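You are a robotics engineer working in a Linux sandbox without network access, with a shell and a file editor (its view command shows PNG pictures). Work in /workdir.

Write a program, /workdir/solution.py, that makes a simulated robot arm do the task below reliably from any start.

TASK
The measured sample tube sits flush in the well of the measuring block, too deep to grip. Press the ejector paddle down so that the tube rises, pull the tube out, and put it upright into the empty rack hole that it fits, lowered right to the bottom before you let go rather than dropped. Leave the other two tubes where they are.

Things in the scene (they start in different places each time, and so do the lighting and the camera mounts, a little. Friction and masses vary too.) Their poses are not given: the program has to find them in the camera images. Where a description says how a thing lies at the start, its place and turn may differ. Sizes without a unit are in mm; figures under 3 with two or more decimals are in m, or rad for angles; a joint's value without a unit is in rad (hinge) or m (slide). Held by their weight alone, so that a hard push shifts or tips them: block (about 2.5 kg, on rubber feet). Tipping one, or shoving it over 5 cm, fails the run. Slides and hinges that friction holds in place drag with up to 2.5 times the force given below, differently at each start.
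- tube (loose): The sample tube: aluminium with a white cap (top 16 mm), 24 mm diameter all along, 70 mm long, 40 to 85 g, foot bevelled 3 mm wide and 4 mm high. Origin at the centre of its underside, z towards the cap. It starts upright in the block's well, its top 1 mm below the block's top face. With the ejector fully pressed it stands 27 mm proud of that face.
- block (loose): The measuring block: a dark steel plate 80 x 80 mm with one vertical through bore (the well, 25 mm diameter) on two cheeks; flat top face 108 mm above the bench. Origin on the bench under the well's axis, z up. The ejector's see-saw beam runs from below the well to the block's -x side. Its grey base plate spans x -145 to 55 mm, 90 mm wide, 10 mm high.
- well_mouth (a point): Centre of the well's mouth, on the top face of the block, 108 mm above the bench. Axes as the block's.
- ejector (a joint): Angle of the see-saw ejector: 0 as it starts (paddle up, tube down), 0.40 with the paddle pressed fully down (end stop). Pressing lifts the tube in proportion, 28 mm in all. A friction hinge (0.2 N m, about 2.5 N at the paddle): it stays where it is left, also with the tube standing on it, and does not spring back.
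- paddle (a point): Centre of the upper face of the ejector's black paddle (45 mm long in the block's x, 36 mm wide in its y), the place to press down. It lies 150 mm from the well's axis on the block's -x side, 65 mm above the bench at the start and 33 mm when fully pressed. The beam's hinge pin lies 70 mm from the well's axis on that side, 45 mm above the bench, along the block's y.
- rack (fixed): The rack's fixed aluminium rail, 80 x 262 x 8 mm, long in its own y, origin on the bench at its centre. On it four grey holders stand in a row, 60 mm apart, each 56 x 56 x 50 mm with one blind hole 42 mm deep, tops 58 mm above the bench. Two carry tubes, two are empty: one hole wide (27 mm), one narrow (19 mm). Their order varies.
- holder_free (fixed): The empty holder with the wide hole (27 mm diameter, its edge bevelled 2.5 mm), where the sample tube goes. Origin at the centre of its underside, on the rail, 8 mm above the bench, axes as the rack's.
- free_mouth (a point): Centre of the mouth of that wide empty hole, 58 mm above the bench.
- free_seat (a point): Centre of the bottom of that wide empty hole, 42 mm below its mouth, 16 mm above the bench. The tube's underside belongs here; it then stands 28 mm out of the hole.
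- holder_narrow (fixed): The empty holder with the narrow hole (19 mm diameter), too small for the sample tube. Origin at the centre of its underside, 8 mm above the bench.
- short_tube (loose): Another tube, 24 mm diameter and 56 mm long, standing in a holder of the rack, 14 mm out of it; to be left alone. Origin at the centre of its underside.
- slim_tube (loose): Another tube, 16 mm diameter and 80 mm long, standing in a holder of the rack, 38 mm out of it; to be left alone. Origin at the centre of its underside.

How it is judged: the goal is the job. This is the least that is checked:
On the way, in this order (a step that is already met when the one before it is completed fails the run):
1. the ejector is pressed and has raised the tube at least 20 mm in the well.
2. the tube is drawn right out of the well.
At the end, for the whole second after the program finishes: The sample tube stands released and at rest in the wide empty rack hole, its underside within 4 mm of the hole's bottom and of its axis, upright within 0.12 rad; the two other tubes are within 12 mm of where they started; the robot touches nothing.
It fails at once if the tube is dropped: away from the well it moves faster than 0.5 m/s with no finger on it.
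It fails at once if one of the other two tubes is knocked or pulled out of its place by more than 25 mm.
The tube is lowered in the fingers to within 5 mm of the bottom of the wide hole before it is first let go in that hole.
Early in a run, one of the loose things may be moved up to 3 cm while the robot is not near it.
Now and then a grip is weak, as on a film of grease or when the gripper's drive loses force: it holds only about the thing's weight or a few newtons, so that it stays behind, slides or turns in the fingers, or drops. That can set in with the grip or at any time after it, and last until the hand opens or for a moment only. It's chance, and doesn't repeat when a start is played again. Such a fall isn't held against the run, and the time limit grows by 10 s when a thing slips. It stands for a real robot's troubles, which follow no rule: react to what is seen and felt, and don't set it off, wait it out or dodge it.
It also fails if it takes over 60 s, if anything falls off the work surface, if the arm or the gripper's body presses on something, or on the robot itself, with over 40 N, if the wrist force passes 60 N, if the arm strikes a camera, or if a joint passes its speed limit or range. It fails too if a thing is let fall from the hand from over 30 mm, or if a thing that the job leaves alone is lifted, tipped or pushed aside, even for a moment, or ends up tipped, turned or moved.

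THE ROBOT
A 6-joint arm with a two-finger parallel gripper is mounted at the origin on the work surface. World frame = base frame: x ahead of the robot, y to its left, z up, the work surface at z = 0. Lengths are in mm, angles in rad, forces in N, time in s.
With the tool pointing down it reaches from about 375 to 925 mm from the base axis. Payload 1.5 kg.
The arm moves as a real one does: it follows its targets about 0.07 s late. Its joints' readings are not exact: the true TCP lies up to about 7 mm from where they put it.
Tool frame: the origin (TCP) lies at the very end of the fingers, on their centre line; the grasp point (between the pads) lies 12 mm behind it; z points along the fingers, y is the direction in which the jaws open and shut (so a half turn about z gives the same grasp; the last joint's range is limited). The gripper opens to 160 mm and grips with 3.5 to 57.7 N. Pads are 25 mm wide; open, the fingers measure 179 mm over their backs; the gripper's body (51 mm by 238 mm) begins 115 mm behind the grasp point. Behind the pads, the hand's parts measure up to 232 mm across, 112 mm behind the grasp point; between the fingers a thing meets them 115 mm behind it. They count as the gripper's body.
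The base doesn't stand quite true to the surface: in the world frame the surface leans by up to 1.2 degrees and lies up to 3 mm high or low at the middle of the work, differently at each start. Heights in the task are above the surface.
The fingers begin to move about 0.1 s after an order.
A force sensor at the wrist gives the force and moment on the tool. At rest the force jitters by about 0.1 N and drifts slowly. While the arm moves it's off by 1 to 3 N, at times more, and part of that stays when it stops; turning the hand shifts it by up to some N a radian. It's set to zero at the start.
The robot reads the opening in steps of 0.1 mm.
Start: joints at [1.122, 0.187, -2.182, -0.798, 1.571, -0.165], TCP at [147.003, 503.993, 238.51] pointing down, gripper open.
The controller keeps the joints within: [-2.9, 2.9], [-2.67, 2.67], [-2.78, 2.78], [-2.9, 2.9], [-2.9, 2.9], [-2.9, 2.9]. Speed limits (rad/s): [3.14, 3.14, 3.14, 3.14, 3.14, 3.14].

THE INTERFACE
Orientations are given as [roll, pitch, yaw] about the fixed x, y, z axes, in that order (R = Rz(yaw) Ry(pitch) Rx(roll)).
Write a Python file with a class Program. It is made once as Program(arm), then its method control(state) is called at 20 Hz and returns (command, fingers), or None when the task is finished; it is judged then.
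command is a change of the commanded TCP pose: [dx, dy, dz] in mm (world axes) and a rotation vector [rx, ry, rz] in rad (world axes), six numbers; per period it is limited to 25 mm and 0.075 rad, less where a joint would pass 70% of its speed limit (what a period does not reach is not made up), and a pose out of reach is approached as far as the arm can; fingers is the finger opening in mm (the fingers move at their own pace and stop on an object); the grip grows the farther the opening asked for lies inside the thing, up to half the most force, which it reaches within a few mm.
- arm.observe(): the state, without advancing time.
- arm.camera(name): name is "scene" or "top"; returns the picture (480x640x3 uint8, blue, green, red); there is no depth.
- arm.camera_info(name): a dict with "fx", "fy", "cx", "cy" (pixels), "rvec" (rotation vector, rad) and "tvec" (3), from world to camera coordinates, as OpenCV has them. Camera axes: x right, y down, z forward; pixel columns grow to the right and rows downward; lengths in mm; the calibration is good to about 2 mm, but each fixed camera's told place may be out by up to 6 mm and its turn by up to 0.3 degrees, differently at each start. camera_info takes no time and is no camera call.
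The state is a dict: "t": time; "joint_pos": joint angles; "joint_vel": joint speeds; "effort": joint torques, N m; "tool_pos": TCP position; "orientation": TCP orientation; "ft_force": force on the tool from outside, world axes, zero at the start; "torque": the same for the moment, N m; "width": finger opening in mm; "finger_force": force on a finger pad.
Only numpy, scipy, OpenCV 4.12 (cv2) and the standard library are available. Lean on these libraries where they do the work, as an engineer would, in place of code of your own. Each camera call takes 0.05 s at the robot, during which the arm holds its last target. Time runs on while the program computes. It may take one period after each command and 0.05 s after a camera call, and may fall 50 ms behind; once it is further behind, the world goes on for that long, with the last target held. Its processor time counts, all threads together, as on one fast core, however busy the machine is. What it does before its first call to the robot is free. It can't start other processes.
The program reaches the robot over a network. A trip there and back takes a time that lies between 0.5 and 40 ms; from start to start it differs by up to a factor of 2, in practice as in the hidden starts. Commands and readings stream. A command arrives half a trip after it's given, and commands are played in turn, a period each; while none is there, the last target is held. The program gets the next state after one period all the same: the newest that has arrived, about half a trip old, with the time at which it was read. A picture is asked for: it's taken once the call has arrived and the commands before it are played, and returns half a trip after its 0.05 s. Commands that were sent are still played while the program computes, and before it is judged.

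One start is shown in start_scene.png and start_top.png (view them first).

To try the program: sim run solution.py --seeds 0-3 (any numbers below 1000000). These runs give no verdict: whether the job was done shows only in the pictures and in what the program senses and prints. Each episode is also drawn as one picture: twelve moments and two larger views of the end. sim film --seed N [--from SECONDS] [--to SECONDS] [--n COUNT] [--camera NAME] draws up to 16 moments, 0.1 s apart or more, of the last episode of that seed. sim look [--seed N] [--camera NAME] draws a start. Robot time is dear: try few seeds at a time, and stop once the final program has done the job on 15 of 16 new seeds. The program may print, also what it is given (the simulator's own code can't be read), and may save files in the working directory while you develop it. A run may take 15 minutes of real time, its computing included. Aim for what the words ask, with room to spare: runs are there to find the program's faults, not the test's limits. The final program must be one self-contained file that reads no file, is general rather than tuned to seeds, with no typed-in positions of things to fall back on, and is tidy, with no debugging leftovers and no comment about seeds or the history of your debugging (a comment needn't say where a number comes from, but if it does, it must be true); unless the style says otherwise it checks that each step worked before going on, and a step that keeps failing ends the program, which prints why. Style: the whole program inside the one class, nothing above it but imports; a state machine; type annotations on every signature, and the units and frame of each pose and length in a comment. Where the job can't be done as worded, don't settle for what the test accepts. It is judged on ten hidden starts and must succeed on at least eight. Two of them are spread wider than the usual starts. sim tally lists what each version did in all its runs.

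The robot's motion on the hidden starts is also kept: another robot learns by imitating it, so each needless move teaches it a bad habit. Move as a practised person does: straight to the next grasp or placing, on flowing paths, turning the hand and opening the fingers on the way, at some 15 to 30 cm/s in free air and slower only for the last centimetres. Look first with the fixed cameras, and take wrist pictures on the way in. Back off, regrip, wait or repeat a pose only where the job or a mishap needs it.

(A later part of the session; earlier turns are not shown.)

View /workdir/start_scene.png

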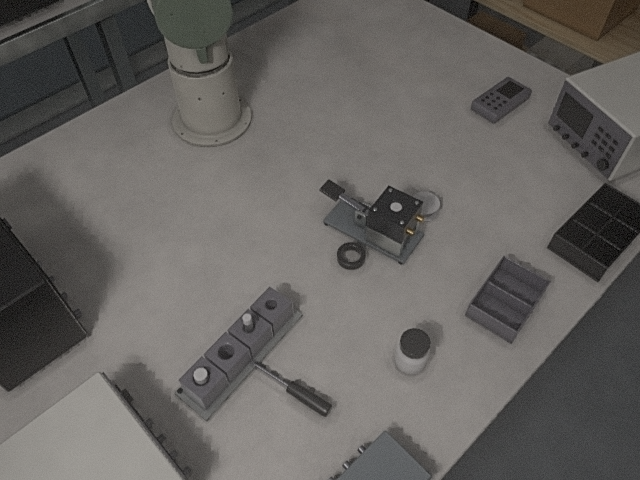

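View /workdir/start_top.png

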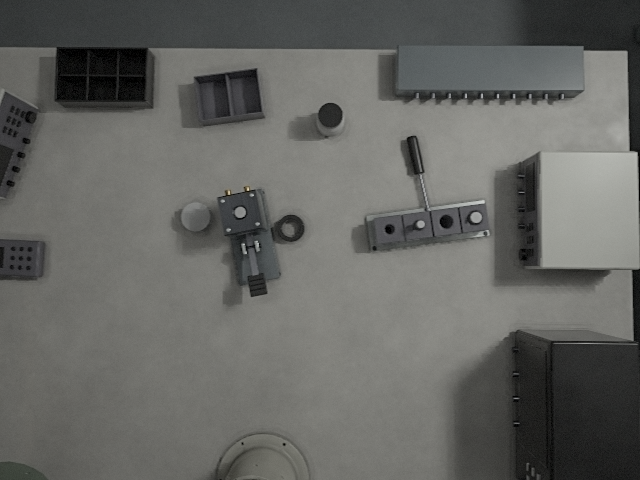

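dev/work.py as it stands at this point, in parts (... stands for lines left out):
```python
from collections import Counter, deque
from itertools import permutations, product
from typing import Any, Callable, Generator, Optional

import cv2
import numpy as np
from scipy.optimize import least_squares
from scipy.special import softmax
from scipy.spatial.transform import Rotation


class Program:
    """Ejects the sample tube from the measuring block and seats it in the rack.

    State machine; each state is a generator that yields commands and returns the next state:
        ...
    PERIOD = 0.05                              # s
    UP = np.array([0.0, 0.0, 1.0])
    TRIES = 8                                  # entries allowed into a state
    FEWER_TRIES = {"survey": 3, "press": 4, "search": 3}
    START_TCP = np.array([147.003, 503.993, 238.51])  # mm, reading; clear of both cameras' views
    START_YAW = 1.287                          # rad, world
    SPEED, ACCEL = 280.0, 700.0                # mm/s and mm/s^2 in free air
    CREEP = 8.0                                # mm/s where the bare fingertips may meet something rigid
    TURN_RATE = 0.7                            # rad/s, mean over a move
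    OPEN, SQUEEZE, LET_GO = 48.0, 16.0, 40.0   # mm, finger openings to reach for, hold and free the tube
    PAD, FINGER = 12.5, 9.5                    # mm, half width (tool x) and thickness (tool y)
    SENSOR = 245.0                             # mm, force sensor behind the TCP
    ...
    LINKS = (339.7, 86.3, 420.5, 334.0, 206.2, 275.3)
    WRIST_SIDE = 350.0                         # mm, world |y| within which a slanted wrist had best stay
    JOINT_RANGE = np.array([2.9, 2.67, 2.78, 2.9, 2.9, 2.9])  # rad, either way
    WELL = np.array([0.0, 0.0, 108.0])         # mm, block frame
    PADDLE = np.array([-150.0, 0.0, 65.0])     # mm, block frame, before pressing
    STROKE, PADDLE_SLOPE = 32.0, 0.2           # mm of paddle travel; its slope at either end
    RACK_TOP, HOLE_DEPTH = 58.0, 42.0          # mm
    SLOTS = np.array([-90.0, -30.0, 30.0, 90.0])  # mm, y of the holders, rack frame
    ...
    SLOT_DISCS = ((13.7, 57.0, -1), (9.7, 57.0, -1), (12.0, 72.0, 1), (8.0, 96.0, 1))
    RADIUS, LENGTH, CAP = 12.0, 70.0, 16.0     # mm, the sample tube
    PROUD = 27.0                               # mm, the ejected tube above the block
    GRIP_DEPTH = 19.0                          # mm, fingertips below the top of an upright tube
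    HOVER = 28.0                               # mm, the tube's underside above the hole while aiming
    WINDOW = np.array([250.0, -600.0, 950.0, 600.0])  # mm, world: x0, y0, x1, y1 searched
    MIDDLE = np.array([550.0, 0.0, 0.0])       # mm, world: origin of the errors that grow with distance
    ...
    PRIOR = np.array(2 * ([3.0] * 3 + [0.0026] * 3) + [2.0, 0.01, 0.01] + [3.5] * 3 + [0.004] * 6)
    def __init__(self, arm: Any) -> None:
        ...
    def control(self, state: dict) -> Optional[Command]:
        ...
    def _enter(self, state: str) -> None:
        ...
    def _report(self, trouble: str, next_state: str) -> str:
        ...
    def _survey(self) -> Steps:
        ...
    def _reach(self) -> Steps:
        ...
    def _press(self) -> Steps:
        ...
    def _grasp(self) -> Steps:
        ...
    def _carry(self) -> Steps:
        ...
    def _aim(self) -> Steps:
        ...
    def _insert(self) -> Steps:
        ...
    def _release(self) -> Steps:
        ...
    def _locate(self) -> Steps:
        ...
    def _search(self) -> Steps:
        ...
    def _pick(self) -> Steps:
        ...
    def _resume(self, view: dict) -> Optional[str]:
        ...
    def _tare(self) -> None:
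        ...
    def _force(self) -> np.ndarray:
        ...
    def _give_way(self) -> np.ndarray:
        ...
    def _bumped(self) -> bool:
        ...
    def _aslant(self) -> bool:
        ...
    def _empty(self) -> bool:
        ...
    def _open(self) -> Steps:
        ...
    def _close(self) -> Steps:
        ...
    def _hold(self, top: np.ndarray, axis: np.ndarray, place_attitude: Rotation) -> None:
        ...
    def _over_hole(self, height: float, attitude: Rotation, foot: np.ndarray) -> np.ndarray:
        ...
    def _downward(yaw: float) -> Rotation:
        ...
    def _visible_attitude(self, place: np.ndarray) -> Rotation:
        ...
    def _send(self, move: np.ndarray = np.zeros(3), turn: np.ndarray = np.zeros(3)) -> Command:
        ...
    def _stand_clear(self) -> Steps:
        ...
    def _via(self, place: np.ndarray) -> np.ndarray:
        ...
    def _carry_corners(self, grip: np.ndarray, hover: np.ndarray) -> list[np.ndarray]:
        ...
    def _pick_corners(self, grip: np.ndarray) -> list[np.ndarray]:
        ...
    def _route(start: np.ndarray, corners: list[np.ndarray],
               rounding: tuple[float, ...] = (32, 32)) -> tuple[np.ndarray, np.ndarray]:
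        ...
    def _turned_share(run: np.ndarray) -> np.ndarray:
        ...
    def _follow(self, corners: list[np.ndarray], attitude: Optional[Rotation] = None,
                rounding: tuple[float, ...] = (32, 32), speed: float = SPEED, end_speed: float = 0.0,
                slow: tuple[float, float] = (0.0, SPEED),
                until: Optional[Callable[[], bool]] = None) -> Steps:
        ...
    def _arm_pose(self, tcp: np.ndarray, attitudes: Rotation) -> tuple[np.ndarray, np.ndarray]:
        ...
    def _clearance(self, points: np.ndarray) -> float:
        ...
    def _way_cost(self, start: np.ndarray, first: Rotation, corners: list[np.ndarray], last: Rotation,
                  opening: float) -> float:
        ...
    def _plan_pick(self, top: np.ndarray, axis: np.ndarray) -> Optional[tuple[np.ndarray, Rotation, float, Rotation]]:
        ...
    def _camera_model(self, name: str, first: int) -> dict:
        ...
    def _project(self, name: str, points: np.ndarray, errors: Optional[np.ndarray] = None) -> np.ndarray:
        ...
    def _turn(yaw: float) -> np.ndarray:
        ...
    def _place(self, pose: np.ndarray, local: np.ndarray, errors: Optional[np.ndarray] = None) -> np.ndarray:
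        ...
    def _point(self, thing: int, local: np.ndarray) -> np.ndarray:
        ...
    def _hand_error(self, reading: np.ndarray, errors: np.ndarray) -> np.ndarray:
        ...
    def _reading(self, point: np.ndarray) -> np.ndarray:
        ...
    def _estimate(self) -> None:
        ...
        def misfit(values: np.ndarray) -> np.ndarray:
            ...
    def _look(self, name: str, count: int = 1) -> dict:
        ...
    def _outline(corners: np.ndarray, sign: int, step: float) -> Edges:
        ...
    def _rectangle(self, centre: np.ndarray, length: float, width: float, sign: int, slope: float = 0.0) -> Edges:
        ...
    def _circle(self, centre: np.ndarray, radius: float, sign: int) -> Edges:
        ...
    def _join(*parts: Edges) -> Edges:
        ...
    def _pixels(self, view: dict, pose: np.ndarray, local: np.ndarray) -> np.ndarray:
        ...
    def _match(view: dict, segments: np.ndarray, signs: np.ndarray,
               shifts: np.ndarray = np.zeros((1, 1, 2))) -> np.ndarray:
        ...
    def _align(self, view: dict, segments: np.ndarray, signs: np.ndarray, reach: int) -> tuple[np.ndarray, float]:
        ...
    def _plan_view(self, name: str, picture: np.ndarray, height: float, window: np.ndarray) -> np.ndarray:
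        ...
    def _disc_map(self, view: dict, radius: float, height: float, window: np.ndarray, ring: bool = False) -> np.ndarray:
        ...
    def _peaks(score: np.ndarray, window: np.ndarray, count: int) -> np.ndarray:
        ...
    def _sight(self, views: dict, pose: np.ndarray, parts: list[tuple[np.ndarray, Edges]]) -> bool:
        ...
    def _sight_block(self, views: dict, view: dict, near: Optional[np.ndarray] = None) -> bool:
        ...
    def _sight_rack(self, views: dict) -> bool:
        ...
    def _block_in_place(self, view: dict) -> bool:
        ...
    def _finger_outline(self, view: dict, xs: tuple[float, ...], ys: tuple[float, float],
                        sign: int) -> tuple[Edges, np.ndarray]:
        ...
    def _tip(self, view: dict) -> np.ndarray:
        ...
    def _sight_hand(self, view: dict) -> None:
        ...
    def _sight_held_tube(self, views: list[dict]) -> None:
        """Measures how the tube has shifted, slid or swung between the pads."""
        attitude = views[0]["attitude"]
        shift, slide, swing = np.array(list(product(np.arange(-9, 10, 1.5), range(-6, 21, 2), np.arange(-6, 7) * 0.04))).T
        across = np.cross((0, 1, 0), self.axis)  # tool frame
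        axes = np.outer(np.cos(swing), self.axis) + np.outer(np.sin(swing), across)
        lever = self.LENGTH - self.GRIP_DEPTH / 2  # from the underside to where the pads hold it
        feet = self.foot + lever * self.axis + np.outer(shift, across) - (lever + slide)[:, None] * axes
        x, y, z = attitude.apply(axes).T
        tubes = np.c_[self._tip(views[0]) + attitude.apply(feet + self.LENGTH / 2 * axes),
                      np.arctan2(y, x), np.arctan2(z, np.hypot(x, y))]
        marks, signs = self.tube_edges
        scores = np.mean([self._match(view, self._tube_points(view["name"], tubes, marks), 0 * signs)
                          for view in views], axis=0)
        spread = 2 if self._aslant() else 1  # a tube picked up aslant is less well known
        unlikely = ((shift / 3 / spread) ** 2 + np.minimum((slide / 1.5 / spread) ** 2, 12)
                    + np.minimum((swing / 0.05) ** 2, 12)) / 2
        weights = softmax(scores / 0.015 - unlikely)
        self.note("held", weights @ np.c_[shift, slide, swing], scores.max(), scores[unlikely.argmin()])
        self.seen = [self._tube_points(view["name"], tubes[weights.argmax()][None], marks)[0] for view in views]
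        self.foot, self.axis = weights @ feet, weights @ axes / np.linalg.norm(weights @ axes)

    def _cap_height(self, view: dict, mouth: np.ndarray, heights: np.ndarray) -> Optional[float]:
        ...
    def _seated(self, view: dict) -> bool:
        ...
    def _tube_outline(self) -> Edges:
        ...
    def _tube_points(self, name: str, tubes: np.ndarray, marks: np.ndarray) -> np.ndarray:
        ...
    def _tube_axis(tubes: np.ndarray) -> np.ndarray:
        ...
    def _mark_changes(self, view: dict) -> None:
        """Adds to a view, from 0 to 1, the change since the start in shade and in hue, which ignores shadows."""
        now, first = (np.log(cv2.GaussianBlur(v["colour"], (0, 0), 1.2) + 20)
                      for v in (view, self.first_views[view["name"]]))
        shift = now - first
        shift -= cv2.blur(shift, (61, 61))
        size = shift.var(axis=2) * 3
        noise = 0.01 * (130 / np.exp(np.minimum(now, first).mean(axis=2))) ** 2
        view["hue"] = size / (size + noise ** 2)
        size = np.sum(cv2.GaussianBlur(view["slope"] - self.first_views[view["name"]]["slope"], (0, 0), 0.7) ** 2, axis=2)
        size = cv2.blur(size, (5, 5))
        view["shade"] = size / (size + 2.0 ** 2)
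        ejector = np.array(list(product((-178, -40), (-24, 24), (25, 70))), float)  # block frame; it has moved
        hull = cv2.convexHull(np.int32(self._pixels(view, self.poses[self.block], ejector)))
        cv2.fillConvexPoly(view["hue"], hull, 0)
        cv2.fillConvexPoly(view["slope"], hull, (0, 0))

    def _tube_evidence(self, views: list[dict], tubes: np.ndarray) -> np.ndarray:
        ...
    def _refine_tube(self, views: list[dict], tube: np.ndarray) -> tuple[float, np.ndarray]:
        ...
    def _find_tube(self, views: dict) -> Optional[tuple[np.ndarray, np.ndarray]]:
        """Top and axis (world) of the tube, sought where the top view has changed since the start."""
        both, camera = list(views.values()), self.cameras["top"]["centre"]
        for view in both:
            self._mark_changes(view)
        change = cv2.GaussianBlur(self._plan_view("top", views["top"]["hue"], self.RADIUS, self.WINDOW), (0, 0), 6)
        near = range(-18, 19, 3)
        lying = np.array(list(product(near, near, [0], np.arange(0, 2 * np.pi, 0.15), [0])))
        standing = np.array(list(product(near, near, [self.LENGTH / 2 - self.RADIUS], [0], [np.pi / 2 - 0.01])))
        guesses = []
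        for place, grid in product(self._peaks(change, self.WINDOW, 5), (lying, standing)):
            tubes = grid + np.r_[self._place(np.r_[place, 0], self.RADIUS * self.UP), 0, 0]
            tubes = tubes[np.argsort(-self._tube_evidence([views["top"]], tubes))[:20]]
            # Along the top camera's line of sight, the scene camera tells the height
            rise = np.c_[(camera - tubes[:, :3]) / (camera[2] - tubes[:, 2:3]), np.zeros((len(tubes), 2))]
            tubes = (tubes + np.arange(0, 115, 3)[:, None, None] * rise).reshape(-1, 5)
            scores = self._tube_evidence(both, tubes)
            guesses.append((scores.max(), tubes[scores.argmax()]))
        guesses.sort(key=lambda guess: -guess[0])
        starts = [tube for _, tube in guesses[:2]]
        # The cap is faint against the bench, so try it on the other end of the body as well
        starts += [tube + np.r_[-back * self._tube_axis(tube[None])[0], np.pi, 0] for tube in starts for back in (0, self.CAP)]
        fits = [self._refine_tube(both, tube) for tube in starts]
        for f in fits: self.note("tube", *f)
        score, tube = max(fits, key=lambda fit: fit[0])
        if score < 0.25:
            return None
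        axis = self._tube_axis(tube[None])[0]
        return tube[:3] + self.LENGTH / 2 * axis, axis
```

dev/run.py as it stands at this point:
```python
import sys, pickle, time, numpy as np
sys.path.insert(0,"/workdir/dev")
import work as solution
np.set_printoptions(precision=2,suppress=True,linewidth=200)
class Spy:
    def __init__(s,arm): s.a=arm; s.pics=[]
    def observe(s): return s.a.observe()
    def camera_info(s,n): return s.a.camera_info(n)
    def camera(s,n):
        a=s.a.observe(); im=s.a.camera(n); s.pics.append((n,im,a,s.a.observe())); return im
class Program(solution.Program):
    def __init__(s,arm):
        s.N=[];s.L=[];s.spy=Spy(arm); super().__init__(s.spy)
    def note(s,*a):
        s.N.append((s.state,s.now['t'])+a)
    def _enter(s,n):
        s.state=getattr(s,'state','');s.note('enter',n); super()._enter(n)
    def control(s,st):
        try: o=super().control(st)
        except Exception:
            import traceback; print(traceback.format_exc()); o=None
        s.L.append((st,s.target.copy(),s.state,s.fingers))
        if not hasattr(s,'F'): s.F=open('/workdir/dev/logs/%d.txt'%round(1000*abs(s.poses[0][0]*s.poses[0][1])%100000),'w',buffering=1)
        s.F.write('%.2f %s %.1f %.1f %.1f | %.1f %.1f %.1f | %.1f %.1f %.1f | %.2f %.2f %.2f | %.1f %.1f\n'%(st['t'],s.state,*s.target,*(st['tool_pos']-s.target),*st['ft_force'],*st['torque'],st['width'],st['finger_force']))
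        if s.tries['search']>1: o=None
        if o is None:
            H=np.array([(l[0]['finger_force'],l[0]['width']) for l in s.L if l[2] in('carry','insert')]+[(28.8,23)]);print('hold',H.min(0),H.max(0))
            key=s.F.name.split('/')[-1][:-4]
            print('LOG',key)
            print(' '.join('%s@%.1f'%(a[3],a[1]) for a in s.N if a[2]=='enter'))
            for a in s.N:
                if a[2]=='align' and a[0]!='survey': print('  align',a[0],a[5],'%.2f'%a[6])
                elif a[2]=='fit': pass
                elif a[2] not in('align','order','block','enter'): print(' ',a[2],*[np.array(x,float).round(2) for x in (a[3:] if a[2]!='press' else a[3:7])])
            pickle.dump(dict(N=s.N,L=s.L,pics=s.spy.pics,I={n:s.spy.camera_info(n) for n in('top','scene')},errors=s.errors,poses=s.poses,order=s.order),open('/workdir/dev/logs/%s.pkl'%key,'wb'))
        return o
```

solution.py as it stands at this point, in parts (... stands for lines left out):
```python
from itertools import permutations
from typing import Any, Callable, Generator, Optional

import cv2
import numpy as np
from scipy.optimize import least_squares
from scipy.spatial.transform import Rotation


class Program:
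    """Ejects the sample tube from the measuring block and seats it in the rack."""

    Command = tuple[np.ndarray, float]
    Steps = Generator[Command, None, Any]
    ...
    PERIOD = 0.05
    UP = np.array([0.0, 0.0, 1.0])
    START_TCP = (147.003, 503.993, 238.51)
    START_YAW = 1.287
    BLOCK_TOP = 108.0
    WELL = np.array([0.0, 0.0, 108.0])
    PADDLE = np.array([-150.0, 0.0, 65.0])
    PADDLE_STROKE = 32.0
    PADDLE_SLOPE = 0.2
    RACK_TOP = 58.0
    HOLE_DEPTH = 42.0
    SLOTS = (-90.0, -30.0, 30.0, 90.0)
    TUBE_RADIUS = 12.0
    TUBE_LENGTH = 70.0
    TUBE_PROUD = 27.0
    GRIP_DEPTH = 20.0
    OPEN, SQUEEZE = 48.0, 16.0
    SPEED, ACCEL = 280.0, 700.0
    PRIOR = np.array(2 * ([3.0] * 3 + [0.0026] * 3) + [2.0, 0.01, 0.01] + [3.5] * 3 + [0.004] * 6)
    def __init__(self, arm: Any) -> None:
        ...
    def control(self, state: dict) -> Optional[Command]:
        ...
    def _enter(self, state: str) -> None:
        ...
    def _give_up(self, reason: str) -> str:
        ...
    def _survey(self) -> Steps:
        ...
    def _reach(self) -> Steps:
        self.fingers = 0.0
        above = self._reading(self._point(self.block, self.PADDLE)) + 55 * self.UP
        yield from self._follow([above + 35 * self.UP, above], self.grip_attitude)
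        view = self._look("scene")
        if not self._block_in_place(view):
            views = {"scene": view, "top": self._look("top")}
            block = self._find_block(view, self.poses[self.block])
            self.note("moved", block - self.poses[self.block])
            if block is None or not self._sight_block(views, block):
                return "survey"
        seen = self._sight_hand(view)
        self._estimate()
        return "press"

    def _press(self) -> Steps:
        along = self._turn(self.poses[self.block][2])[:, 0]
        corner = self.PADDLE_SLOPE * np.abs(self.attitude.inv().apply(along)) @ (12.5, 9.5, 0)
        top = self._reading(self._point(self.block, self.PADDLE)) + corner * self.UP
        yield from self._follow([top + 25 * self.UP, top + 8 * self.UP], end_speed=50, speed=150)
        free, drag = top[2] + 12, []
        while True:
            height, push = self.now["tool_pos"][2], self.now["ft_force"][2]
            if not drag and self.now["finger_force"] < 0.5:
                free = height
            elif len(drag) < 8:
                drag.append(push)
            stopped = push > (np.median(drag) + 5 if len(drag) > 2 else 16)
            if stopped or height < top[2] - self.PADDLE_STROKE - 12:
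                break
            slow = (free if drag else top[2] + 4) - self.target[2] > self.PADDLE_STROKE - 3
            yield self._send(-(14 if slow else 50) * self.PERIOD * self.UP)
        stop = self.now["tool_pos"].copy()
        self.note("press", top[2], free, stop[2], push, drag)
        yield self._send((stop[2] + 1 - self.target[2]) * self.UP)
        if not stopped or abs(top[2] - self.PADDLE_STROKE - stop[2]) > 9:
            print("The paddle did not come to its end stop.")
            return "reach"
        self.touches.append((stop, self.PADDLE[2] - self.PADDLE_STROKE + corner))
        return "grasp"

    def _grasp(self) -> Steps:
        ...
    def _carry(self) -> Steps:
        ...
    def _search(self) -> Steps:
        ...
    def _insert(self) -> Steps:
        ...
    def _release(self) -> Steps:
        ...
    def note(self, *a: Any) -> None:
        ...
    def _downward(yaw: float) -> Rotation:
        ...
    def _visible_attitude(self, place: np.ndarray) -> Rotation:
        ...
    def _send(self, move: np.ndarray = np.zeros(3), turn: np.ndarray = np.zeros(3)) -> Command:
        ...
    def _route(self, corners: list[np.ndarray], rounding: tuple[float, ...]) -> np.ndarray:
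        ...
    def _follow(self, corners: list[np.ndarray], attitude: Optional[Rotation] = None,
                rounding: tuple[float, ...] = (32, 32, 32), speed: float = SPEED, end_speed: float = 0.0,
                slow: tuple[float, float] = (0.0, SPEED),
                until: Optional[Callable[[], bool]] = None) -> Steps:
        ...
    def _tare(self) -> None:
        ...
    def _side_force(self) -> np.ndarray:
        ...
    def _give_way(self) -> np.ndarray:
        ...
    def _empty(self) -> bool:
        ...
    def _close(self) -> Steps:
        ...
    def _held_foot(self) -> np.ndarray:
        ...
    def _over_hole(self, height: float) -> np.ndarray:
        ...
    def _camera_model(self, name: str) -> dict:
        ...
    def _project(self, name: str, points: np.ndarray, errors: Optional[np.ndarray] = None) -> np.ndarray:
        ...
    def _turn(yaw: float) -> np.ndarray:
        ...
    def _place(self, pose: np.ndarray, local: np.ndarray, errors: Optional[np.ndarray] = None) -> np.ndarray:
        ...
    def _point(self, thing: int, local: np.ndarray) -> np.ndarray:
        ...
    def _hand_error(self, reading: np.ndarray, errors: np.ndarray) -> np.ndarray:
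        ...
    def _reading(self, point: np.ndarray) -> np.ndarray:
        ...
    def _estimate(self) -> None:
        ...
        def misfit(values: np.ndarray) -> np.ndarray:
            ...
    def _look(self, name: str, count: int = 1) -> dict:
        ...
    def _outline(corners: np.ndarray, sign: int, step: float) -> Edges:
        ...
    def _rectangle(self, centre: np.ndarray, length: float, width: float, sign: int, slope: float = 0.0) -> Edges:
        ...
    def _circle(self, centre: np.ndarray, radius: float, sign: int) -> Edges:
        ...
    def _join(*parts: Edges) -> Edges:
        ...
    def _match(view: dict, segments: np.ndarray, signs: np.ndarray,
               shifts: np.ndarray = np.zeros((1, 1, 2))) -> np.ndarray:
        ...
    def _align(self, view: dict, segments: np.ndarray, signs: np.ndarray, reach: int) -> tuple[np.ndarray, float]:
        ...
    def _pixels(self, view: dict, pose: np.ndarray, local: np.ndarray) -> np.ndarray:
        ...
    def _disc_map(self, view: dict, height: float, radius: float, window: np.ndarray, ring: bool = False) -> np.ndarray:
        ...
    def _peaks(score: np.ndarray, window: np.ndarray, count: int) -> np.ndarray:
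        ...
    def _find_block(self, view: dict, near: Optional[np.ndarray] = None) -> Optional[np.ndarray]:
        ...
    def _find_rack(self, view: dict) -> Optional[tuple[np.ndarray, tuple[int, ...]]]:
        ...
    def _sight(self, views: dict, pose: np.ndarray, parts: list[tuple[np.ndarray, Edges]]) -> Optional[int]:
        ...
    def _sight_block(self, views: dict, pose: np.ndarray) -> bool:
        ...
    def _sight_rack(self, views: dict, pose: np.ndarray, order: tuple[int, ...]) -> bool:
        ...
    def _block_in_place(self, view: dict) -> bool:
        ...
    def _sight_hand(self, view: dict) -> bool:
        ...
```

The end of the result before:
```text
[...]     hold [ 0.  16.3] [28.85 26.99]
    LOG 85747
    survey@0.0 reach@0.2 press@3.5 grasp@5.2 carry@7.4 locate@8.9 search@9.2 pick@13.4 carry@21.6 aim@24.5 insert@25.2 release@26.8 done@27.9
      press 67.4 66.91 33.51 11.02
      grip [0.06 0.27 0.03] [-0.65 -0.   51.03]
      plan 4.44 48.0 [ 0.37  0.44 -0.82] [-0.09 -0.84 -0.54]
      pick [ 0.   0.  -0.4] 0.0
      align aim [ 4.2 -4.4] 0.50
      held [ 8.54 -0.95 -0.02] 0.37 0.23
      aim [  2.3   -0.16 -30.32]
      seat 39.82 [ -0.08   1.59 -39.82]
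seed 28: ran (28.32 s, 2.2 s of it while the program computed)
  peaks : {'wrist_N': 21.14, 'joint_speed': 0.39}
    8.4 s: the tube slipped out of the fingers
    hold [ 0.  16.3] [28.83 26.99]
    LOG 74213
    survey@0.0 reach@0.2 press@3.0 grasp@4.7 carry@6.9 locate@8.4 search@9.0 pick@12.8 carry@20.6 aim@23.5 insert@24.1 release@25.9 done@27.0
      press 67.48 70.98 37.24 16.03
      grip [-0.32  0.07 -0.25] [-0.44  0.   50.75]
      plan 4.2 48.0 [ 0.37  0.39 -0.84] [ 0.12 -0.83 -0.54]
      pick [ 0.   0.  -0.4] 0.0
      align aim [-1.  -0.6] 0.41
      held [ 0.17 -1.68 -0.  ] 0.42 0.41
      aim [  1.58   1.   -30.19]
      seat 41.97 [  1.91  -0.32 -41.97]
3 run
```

```bash
cd /workdir/dev; python3 - <<'E'
s=open('work.py').read()
s=s.replace("if score < 0.25:","if score < 0.45:")
s=s.replace('''        self.seen = [self._tube_points(view["name"], tubes[weights.argmax()][None], marks)[0] for view in views]\n''','')
s=s.replace("from scipy.special import softmax\nfrom scipy.spatial.transform import Rotation","from scipy.spatial.transform import Rotation\nfrom scipy.special import softmax")
s=s.replace('''size = np.sum(cv2.GaussianBlur(view["slope"] - self.first_views[view["name"]]["slope"], (0, 0), 0.7) ** 2, axis=2)
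        size = cv2.blur(size, (5, 5))''','''shift = cv2.GaussianBlur(view["slope"] - self.first_views[view["name"]]["slope"], (0, 0), 0.7)
        size = cv2.blur(np.sum(shift ** 2, axis=2), (5, 5))''')
s=s.replace('''starts += [tube + np.r_[-back * self._tube_axis(tube[None])[0], np.pi, 0] for tube in starts for back in (0, self.CAP)]''','''starts += [tube + np.r_[-back * self._tube_axis(tube[None])[0], np.pi, 0]
                   for tube, back in product(starts, (0, self.CAP))]''')
open('work.py','w').write(s)
E
sed -i "s/pickle.dump(dict(N=s.N,/pickle.dump(dict(N=[a for a in s.N if a[2]!='align'],/" run.py
grep -v 'self.note(' work.py > ../solution.py; awk 'length>120{print FILENAME": "FNR}' ../solution.py; cat ../solution.py | sed -n 1,330p
```

```text
../solution.py: 806
from collections import Counter, deque
from itertools import permutations, product
from typing import Any, Callable, Generator, Optional

import cv2
import numpy as np
from scipy.optimize import least_squares
from scipy.spatial.transform import Rotation
from scipy.special import softmax


class Program:
    """Ejects the sample tube from the measuring block and seats it in the rack.

    State machine; each state is a generator that yields commands and returns the next state:
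        survey > reach > press > grasp > carry > aim > insert > release > done
    After a mishap: locate (is the tube back in the well?), search, pick.

    Cameras, bench and joint readings are each off by some mm. All sightings of the things and of
    the fingers, and the height felt at the paddle, therefore go into one least-squares estimate.

    Units are mm, rad, N and s unless a comment says otherwise. Frames:
        world    the robot's base frame, as estimated
        reading  world axes, but TCP positions as the robot reports and takes them
        block, rack, tool  as in the task; a thing's "pose" is (x, y, yaw) on the bench, world
        pixel    column and row of a picture
    An "attitude" is the rotation from the tool frame to the world frame.
    """

    Command = tuple[np.ndarray, float]     # (move in mm and turn in rad, world axes), opening in mm
    Steps = Generator[Command, None, Any]
    Edges = tuple[np.ndarray, np.ndarray]  # segments (n, 2, 3), inside: 1 bright, -1 dark, 0 either

    PERIOD = 0.05                              # s
    UP = np.array([0.0, 0.0, 1.0])
    TRIES = 8                                  # entries allowed into a state
    FEWER_TRIES = {"survey": 3, "press": 4, "search": 3}

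    START_TCP = np.array([147.003, 503.993, 238.51])  # mm, reading; clear of both cameras' views
    START_YAW = 1.287                          # rad, world
    SPEED, ACCEL = 280.0, 700.0                # mm/s and mm/s^2 in free air
    CREEP = 8.0                                # mm/s where the bare fingertips may meet something rigid
    TURN_RATE = 0.7                            # rad/s, mean over a move
    OPEN, SQUEEZE, LET_GO = 48.0, 16.0, 40.0   # mm, finger openings to reach for, hold and free the tube
    PAD, FINGER = 12.5, 9.5                    # mm, half width (tool x) and thickness (tool y)
    SENSOR = 245.0                             # mm, force sensor behind the TCP
    # mm: shoulder height, sideways offset, upper arm, forearm, wrist link, wrist to TCP
    LINKS = (339.7, 86.3, 420.5, 334.0, 206.2, 275.3)
    WRIST_SIDE = 350.0                         # mm, world |y| within which a slanted wrist had best stay
    JOINT_RANGE = np.array([2.9, 2.67, 2.78, 2.9, 2.9, 2.9])  # rad, either way

    WELL = np.array([0.0, 0.0, 108.0])         # mm, block frame
    PADDLE = np.array([-150.0, 0.0, 65.0])     # mm, block frame, before pressing
    STROKE, PADDLE_SLOPE = 32.0, 0.2           # mm of paddle travel; its slope at either end
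    RACK_TOP, HOLE_DEPTH = 58.0, 42.0          # mm
    SLOTS = np.array([-90.0, -30.0, 30.0, 90.0])  # mm, y of the holders, rack frame
    # Wide hole, narrow hole, short tube, slim tube: radius and height in mm, bright or dark
    SLOT_DISCS = ((13.7, 57.0, -1), (9.7, 57.0, -1), (12.0, 72.0, 1), (8.0, 96.0, 1))
    RADIUS, LENGTH, CAP = 12.0, 70.0, 16.0     # mm, the sample tube
    PROUD = 27.0                               # mm, the ejected tube above the block
    GRIP_DEPTH = 19.0                          # mm, fingertips below the top of an upright tube
    HOVER = 28.0                               # mm, the tube's underside above the hole while aiming

    WINDOW = np.array([250.0, -600.0, 950.0, 600.0])  # mm, world: x0, y0, x1, y1 searched
    MIDDLE = np.array([550.0, 0.0, 0.0])       # mm, world: origin of the errors that grow with distance
    # Expected size of the errors: per camera place (mm) and turn (rad); bench height (mm) and
    # slopes; TCP offset that turns with the base (mm); its change with x and y (mm per mm)
    PRIOR = np.array(2 * ([3.0] * 3 + [0.0026] * 3) + [2.0, 0.01, 0.01] + [3.5] * 3 + [0.004] * 6)

    def __init__(self, arm: Any) -> None:
        self.arm = arm
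        screws = (self._circle(self.WELL + (x, y, 1), 4, 1) for x, y in product((-30, 30), repeat=2))
        self.plate_edges = self._join(self._rectangle(self.WELL, 80, 80, 0),
                                      self._circle(self.WELL - self.UP, self.RADIUS, 1), *screws)
        self.paddle_edges = self._rectangle(self.PADDLE, 45, 36, -1, -self.PADDLE_SLOPE)
        self.tube_edges = self._tube_outline()
        self.cameras = {name: self._camera_model(name, first) for name, first in (("top", 0), ("scene", 6))}
        self.now = arm.observe()

        self.target = self.START_TCP.copy()             # commanded TCP, reading
        self.attitude = self._downward(self.START_YAW)  # commanded attitude
        self.fingers = float(self.now["width"])         # commanded opening
        self.rest_force, self.rest_torque = np.zeros(3), np.zeros(3)  # N and N m, world axes

        self.errors = np.zeros(len(self.PRIOR))
        self.poses: list[np.ndarray] = []               # one per time that a thing was located
        self.block = self.rack = 0                      # indices into the poses
        self.sightings: list[tuple] = []                # camera, pose index (None: TCP), point, pixel
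        self.touches: list[tuple] = []                  # TCP reading, its height above the bench
        self.first_views: dict[str, dict] = {}
        self.order = np.arange(4)                       # slot of each of SLOT_DISCS
        self.mouth = np.zeros(3)                        # the wide hole's mouth, rack frame
        self.proud = self.PROUD                         # the tube's top above the block
        self.fallen = (np.zeros(3), self.UP)            # a lost tube's top and axis, world
        self.foot, self.axis = np.zeros(3), -self.UP    # the held tube's underside and axis, tool frame
        self.upright = self.place_attitude = self.attitude  # fingers down; over the hole
        self.entry = np.zeros(3)                        # reading with the tube at the hole's mouth
        self.misses = 0                                 # landings beside the hole with this grip

        self.states = {"survey": self._survey, "reach": self._reach, "press": self._press,
                       "grasp": self._grasp, "carry": self._carry, "aim": self._aim, "insert": self._insert,
                       "release": self._release, "locate": self._locate, "search": self._search,
                       "pick": self._pick}
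        self.tries: Counter = Counter()
        self._enter("survey")

    def control(self, state: dict) -> Optional[Command]:
        self.now = state
        while self.state != "done":
            try:
                return next(self.steps)
            except StopIteration as end:
                self._enter(end.value)
        return None

    def _enter(self, state: str) -> None:
        self.tries[state] += 1
        if self.tries[state] > self.FEWER_TRIES.get(state, self.TRIES):
            state = self._report(f"giving up, the step '{state}' keeps failing", "done")
        self.state = state
        if state != "done":
            self.steps = self.states[state]()

    def _report(self, trouble: str, next_state: str) -> str:
        print(f"{self.now['t']:.1f} s: {trouble}")
        return next_state

    # --- States

    def _survey(self) -> Steps:
        """Finds the block and the rack with the arm out of the way."""
        yield from self._stand_clear()
        views = self.first_views = {name: self._look(name, 2) for name in self.cameras}
        if not (self._sight_block(views, views["top"]) and self._sight_rack(views)):
            return self._report("the block or the rack is not recognised", "survey")
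        self._estimate()
        self.upright = self._visible_attitude(self._point(self.rack, self.mouth))
        return "reach"

    def _reach(self) -> Steps:
        """Brings the shut fingers over the paddle and checks there on them and on the block."""
        self.fingers = 0.0
        above = self._reading(self._point(self.block, self.PADDLE)) + 55 * self.UP
        yield from self._follow([above + 55 * self.UP, above], self.upright)
        view = self._look("scene")
        if not self.touches and not self._block_in_place(view):
            if not self._sight_block({"scene": view, "top": self._look("top")}, view, self.poses[self.block]):
                return self._report("the block is no longer where it was", "survey")
        self._sight_hand(view)
        self._estimate()
        return "press"

    def _press(self) -> Steps:
        """Presses the paddle until its end stop is felt."""
        along = self._turn(self.poses[self.block][2])[:, 0]
        # The sloping paddle meets a corner of the fingertips, this much higher than their middle
        corner = self.PADDLE_SLOPE * np.abs(self.attitude.inv().apply(along)) @ (self.PAD, self.FINGER, 0)
        top = self._reading(self._point(self.block, self.PADDLE)) + corner * self.UP
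        yield from self._follow([top + 25 * self.UP, top + 8 * self.UP], speed=150, end_speed=50)
        lowest = top[2] - self.STROKE  # z of the end stop, reading
        contact, drag = top[2] + 12, []
        while True:
            height, push = self.now["tool_pos"][2], self.now["ft_force"][2]
            if not drag and self.now["finger_force"] < 0.5:
                contact = height
            elif len(drag) < 8:
                drag.append(push)
            stopped = push > (np.median(drag) + 5 if len(drag) > 2 else 16)
            if stopped or height < lowest - 12:
                break
            expected = max(contact - self.STROKE, lowest - 2) if drag else lowest + 4
            speed = 14 if self.target[2] < expected + 3 else 50
            yield self._send(-speed * self.PERIOD * self.UP)
        stop = self.now["tool_pos"].copy()
        yield self._send((stop[2] + 1 - self.target[2]) * self.UP)
        if not stopped or abs(stop[2] - lowest) > 9:
            return self._report("the paddle did not come to its end stop", "reach")
        self.touches.append((stop, self.PADDLE[2] - self.STROKE + corner))
        self.proud = self.PROUD
        self._estimate()
        return "grasp"

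    def _grasp(self) -> Steps:
        """Takes the raised tube by its cap."""
        top = self._point(self.block, self.WELL + self.proud * self.UP)
        grip = self._reading(top) - min(self.GRIP_DEPTH, self.proud - 5) * self.UP
        over = grip + 58 * self.UP
        corners = [over, grip]
        if np.linalg.norm((grip - self.target)[:2]) < 15:
            corners = [np.r_[grip[:2], min(over[2], self.target[2] - 10)], grip]
        elif self.target[2] < grip[2]:
            corners.insert(0, np.r_[0.7 * self.target[:2] + 0.3 * over[:2], over[2]])
        self.fingers = self.OPEN
        blocked = yield from self._follow(corners, self.upright, slow=(25, 90), rounding=(28, 80),
                                          until=lambda: self.target[2] > grip[2] - 1 and self._bumped())
        if blocked or not (yield from self._close()):
            return self._report("the tube is not in the fingers", "locate")
        self._hold(top, self._point(self.block, self.UP) - self._point(self.block, np.zeros(3)), self.upright)
        return "carry"

    def _carry(self) -> Steps:
        """Draws the tube straight up and takes it over the wide hole."""
        corners = self._carry_corners(self.target, self._over_hole(self.HOVER, self.place_attitude, self.foot))
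        if (yield from self._follow(corners, self.place_attitude, until=self._empty)):
            return self._report("the tube slipped out of the fingers", "locate")
        return "aim"

    def _aim(self) -> Steps:
        """Looks at the hand and the tube over the hole, and brings the tube down to the mouth."""
        views = [self._look("scene")] + ([self._look("top")] if self._aslant() else [])
        self._sight_hand(views[0])
        self._estimate()
        self._sight_held_tube(views)
        attitude, axis = self.attitude, self.attitude.apply(self.axis)
        if axis[2] < np.cos(0.08):
            attitude = Rotation.align_vectors([self.UP], [axis])[0] * attitude
        # After a miss, feel for the hole on a ring around the spot
        bearing = (0, 0, 3, 1, 4, 2, 5)[self.misses % 7] * np.pi / 3
        aside = self._turn(bearing) @ np.cross(attitude.apply((0, 1, 0)), self.UP) * (9 if self.misses else 0)
        self.entry = self._over_hole(0, attitude, self.foot) + aside
        yield from self._follow([self.entry + 16 * self.UP, self.entry + 5 * self.UP], attitude, speed=70,
                                end_speed=25, until=lambda: self._empty() or self._bumped())
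        return "insert"

    def _insert(self) -> Steps:
        """Lowers the tube, yielding sideways to the hole, until it is felt to stand on the bottom."""
        self._tare()
        depths: deque = deque(maxlen=16)  # of the tube's underside below the mouth
        while not self._empty():
            depth, push = self.entry[2] - self.now["tool_pos"][2], self._force()[2]
            lead = self.now["tool_pos"][2] - self.target[2]
            depths.append(depth)
            stuck = push > 3.5 and len(depths) == depths.maxlen and depth - depths[0] < 0.8
            inside = depth > 14
            # A tube that has slid down in the pads bottoms early; a weak grip lets the fingers
            # slide on down the standing tube to the holder
            if (push > 4.5 and depth > self.HOLE_DEPTH - 5) or (stuck and inside) or depth > self.HOLE_DEPTH + 16:
                yield self._send((lead + 0.3) * self.UP)
                return "release"
            if stuck:
                self.misses += 1
                yield from self._follow([self.target + self.HOVER * self.UP])
                return self._report("the tube landed beside the hole", "aim")
            if push > (16 if inside else 8):
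                down = 0.3 - lead
            elif push > 3.5 or depth + lead > self.HOLE_DEPTH + 3:
                down = self.CREEP * self.PERIOD
            else:
                down = (40 if 6 < depth + lead < self.HOLE_DEPTH - 5 else 22) * self.PERIOD
            yield self._send(self._give_way() - down * self.UP)
        return self._report("the tube slipped out of the fingers", "locate")

    def _release(self) -> Steps:
        """Lets go, lifts the hand and checks that the tube stands in the hole."""
        yield from self._open()
        yield from self._follow([self.target + 80 * self.UP])
        if self._seated(self._look("scene")):
            return "done"
        return self._report("the tube is not seen in the hole", "search")

    def _locate(self) -> Steps:
        """After a slip, looks first where the tube is likely to have stayed."""
        yield from self._open()
        clear = self._reading(self._point(self.block, self.WELL))[2] + 85
        yield from self._follow([np.r_[self.target[:2], max(self.target[2], clear)]])
        return self._resume(self._look("scene")) or "search"

    def _search(self) -> Steps:
        """Looks for the tube all over the bench."""
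        yield from self._stand_clear()
        for _ in range(16):  # a fallen tube may roll on for seconds
            before = self._look("top")["grey"]
            for _ in range(7):
                yield self._send()
            if np.abs(cv2.GaussianBlur(self._look("top")["grey"] - before, (0, 0), 1.5)).max() < 6:
                break
        views = {name: self._look(name, 3) for name in self.cameras}
        state = self._resume(views["scene"])
        if state is not None:
            return state
        found = self._find_tube(views)
        if found is None:
            return self._report("the tube is not found", "search")
        self.fallen = found
        return "pick"

    def _pick(self) -> Steps:
        """Picks up a fallen tube with the hand aslant, so that it can be turned upright."""
        top, axis = self.fallen
        plan = self._plan_pick(top, axis)
        if plan is None:
            return self._report("giving up, the tube lies where the hand cannot take it", "done")
        grip, attitude, self.fingers, place_attitude = plan
        blocked = yield from self._follow(self._pick_corners(grip), attitude, slow=(15, 25), until=self._bumped)
        self._tare()
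        while not blocked and self.target[2] > grip[2] and self._force()[2] < 4:
            yield self._send(-self.CREEP * self.PERIOD * self.UP)
        if not blocked and self._force()[2] >= 4:
            yield self._send((self.now["tool_pos"][2] + 1 - self.target[2]) * self.UP)
        if blocked or self.target[2] > grip[2] + 8 or not (yield from self._close()):
            return self._report("the fallen tube is not in the fingers", "locate")
        self._hold(top, axis, place_attitude)
        return "carry"

    def _resume(self, view: dict) -> Optional[str]:
        """The state to go on with if the tube is seen in the hole or in the well."""
        if self._seated(view):
            return "done"
        proud = self._cap_height(view, self._point(self.block, self.WELL), np.arange(-1.0, 31.0))
        if proud is None:
            return None
        self.proud = min(proud, self.PROUD)
        return "grasp" if proud > 22 else "reach"

    # --- Gripping and feeling

    def _tare(self) -> None:
        self.rest_force, self.rest_torque = self.now["ft_force"].copy(), self.now["torque"].copy()

    def _force(self) -> np.ndarray:
        """Force near the fingertips, world axes; sideways from the moment, which is less noisy."""
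        push = self.now["ft_force"][2] - self.rest_force[2]
        torque = self.now["torque"] - self.rest_torque
        x, y, z = (self.attitude.apply((0, 0, self.SENSOR)) - 25 * self.UP) / 1000  # lever, m
        return np.array([(torque[1] + x * push) / z, (y * push - torque[0]) / z, push])

    def _give_way(self) -> np.ndarray:
        """One period's horizontal move that yields to the force felt, world axes."""
        force = self._force() * (1, 1, 0)
        size = np.linalg.norm(force)
```

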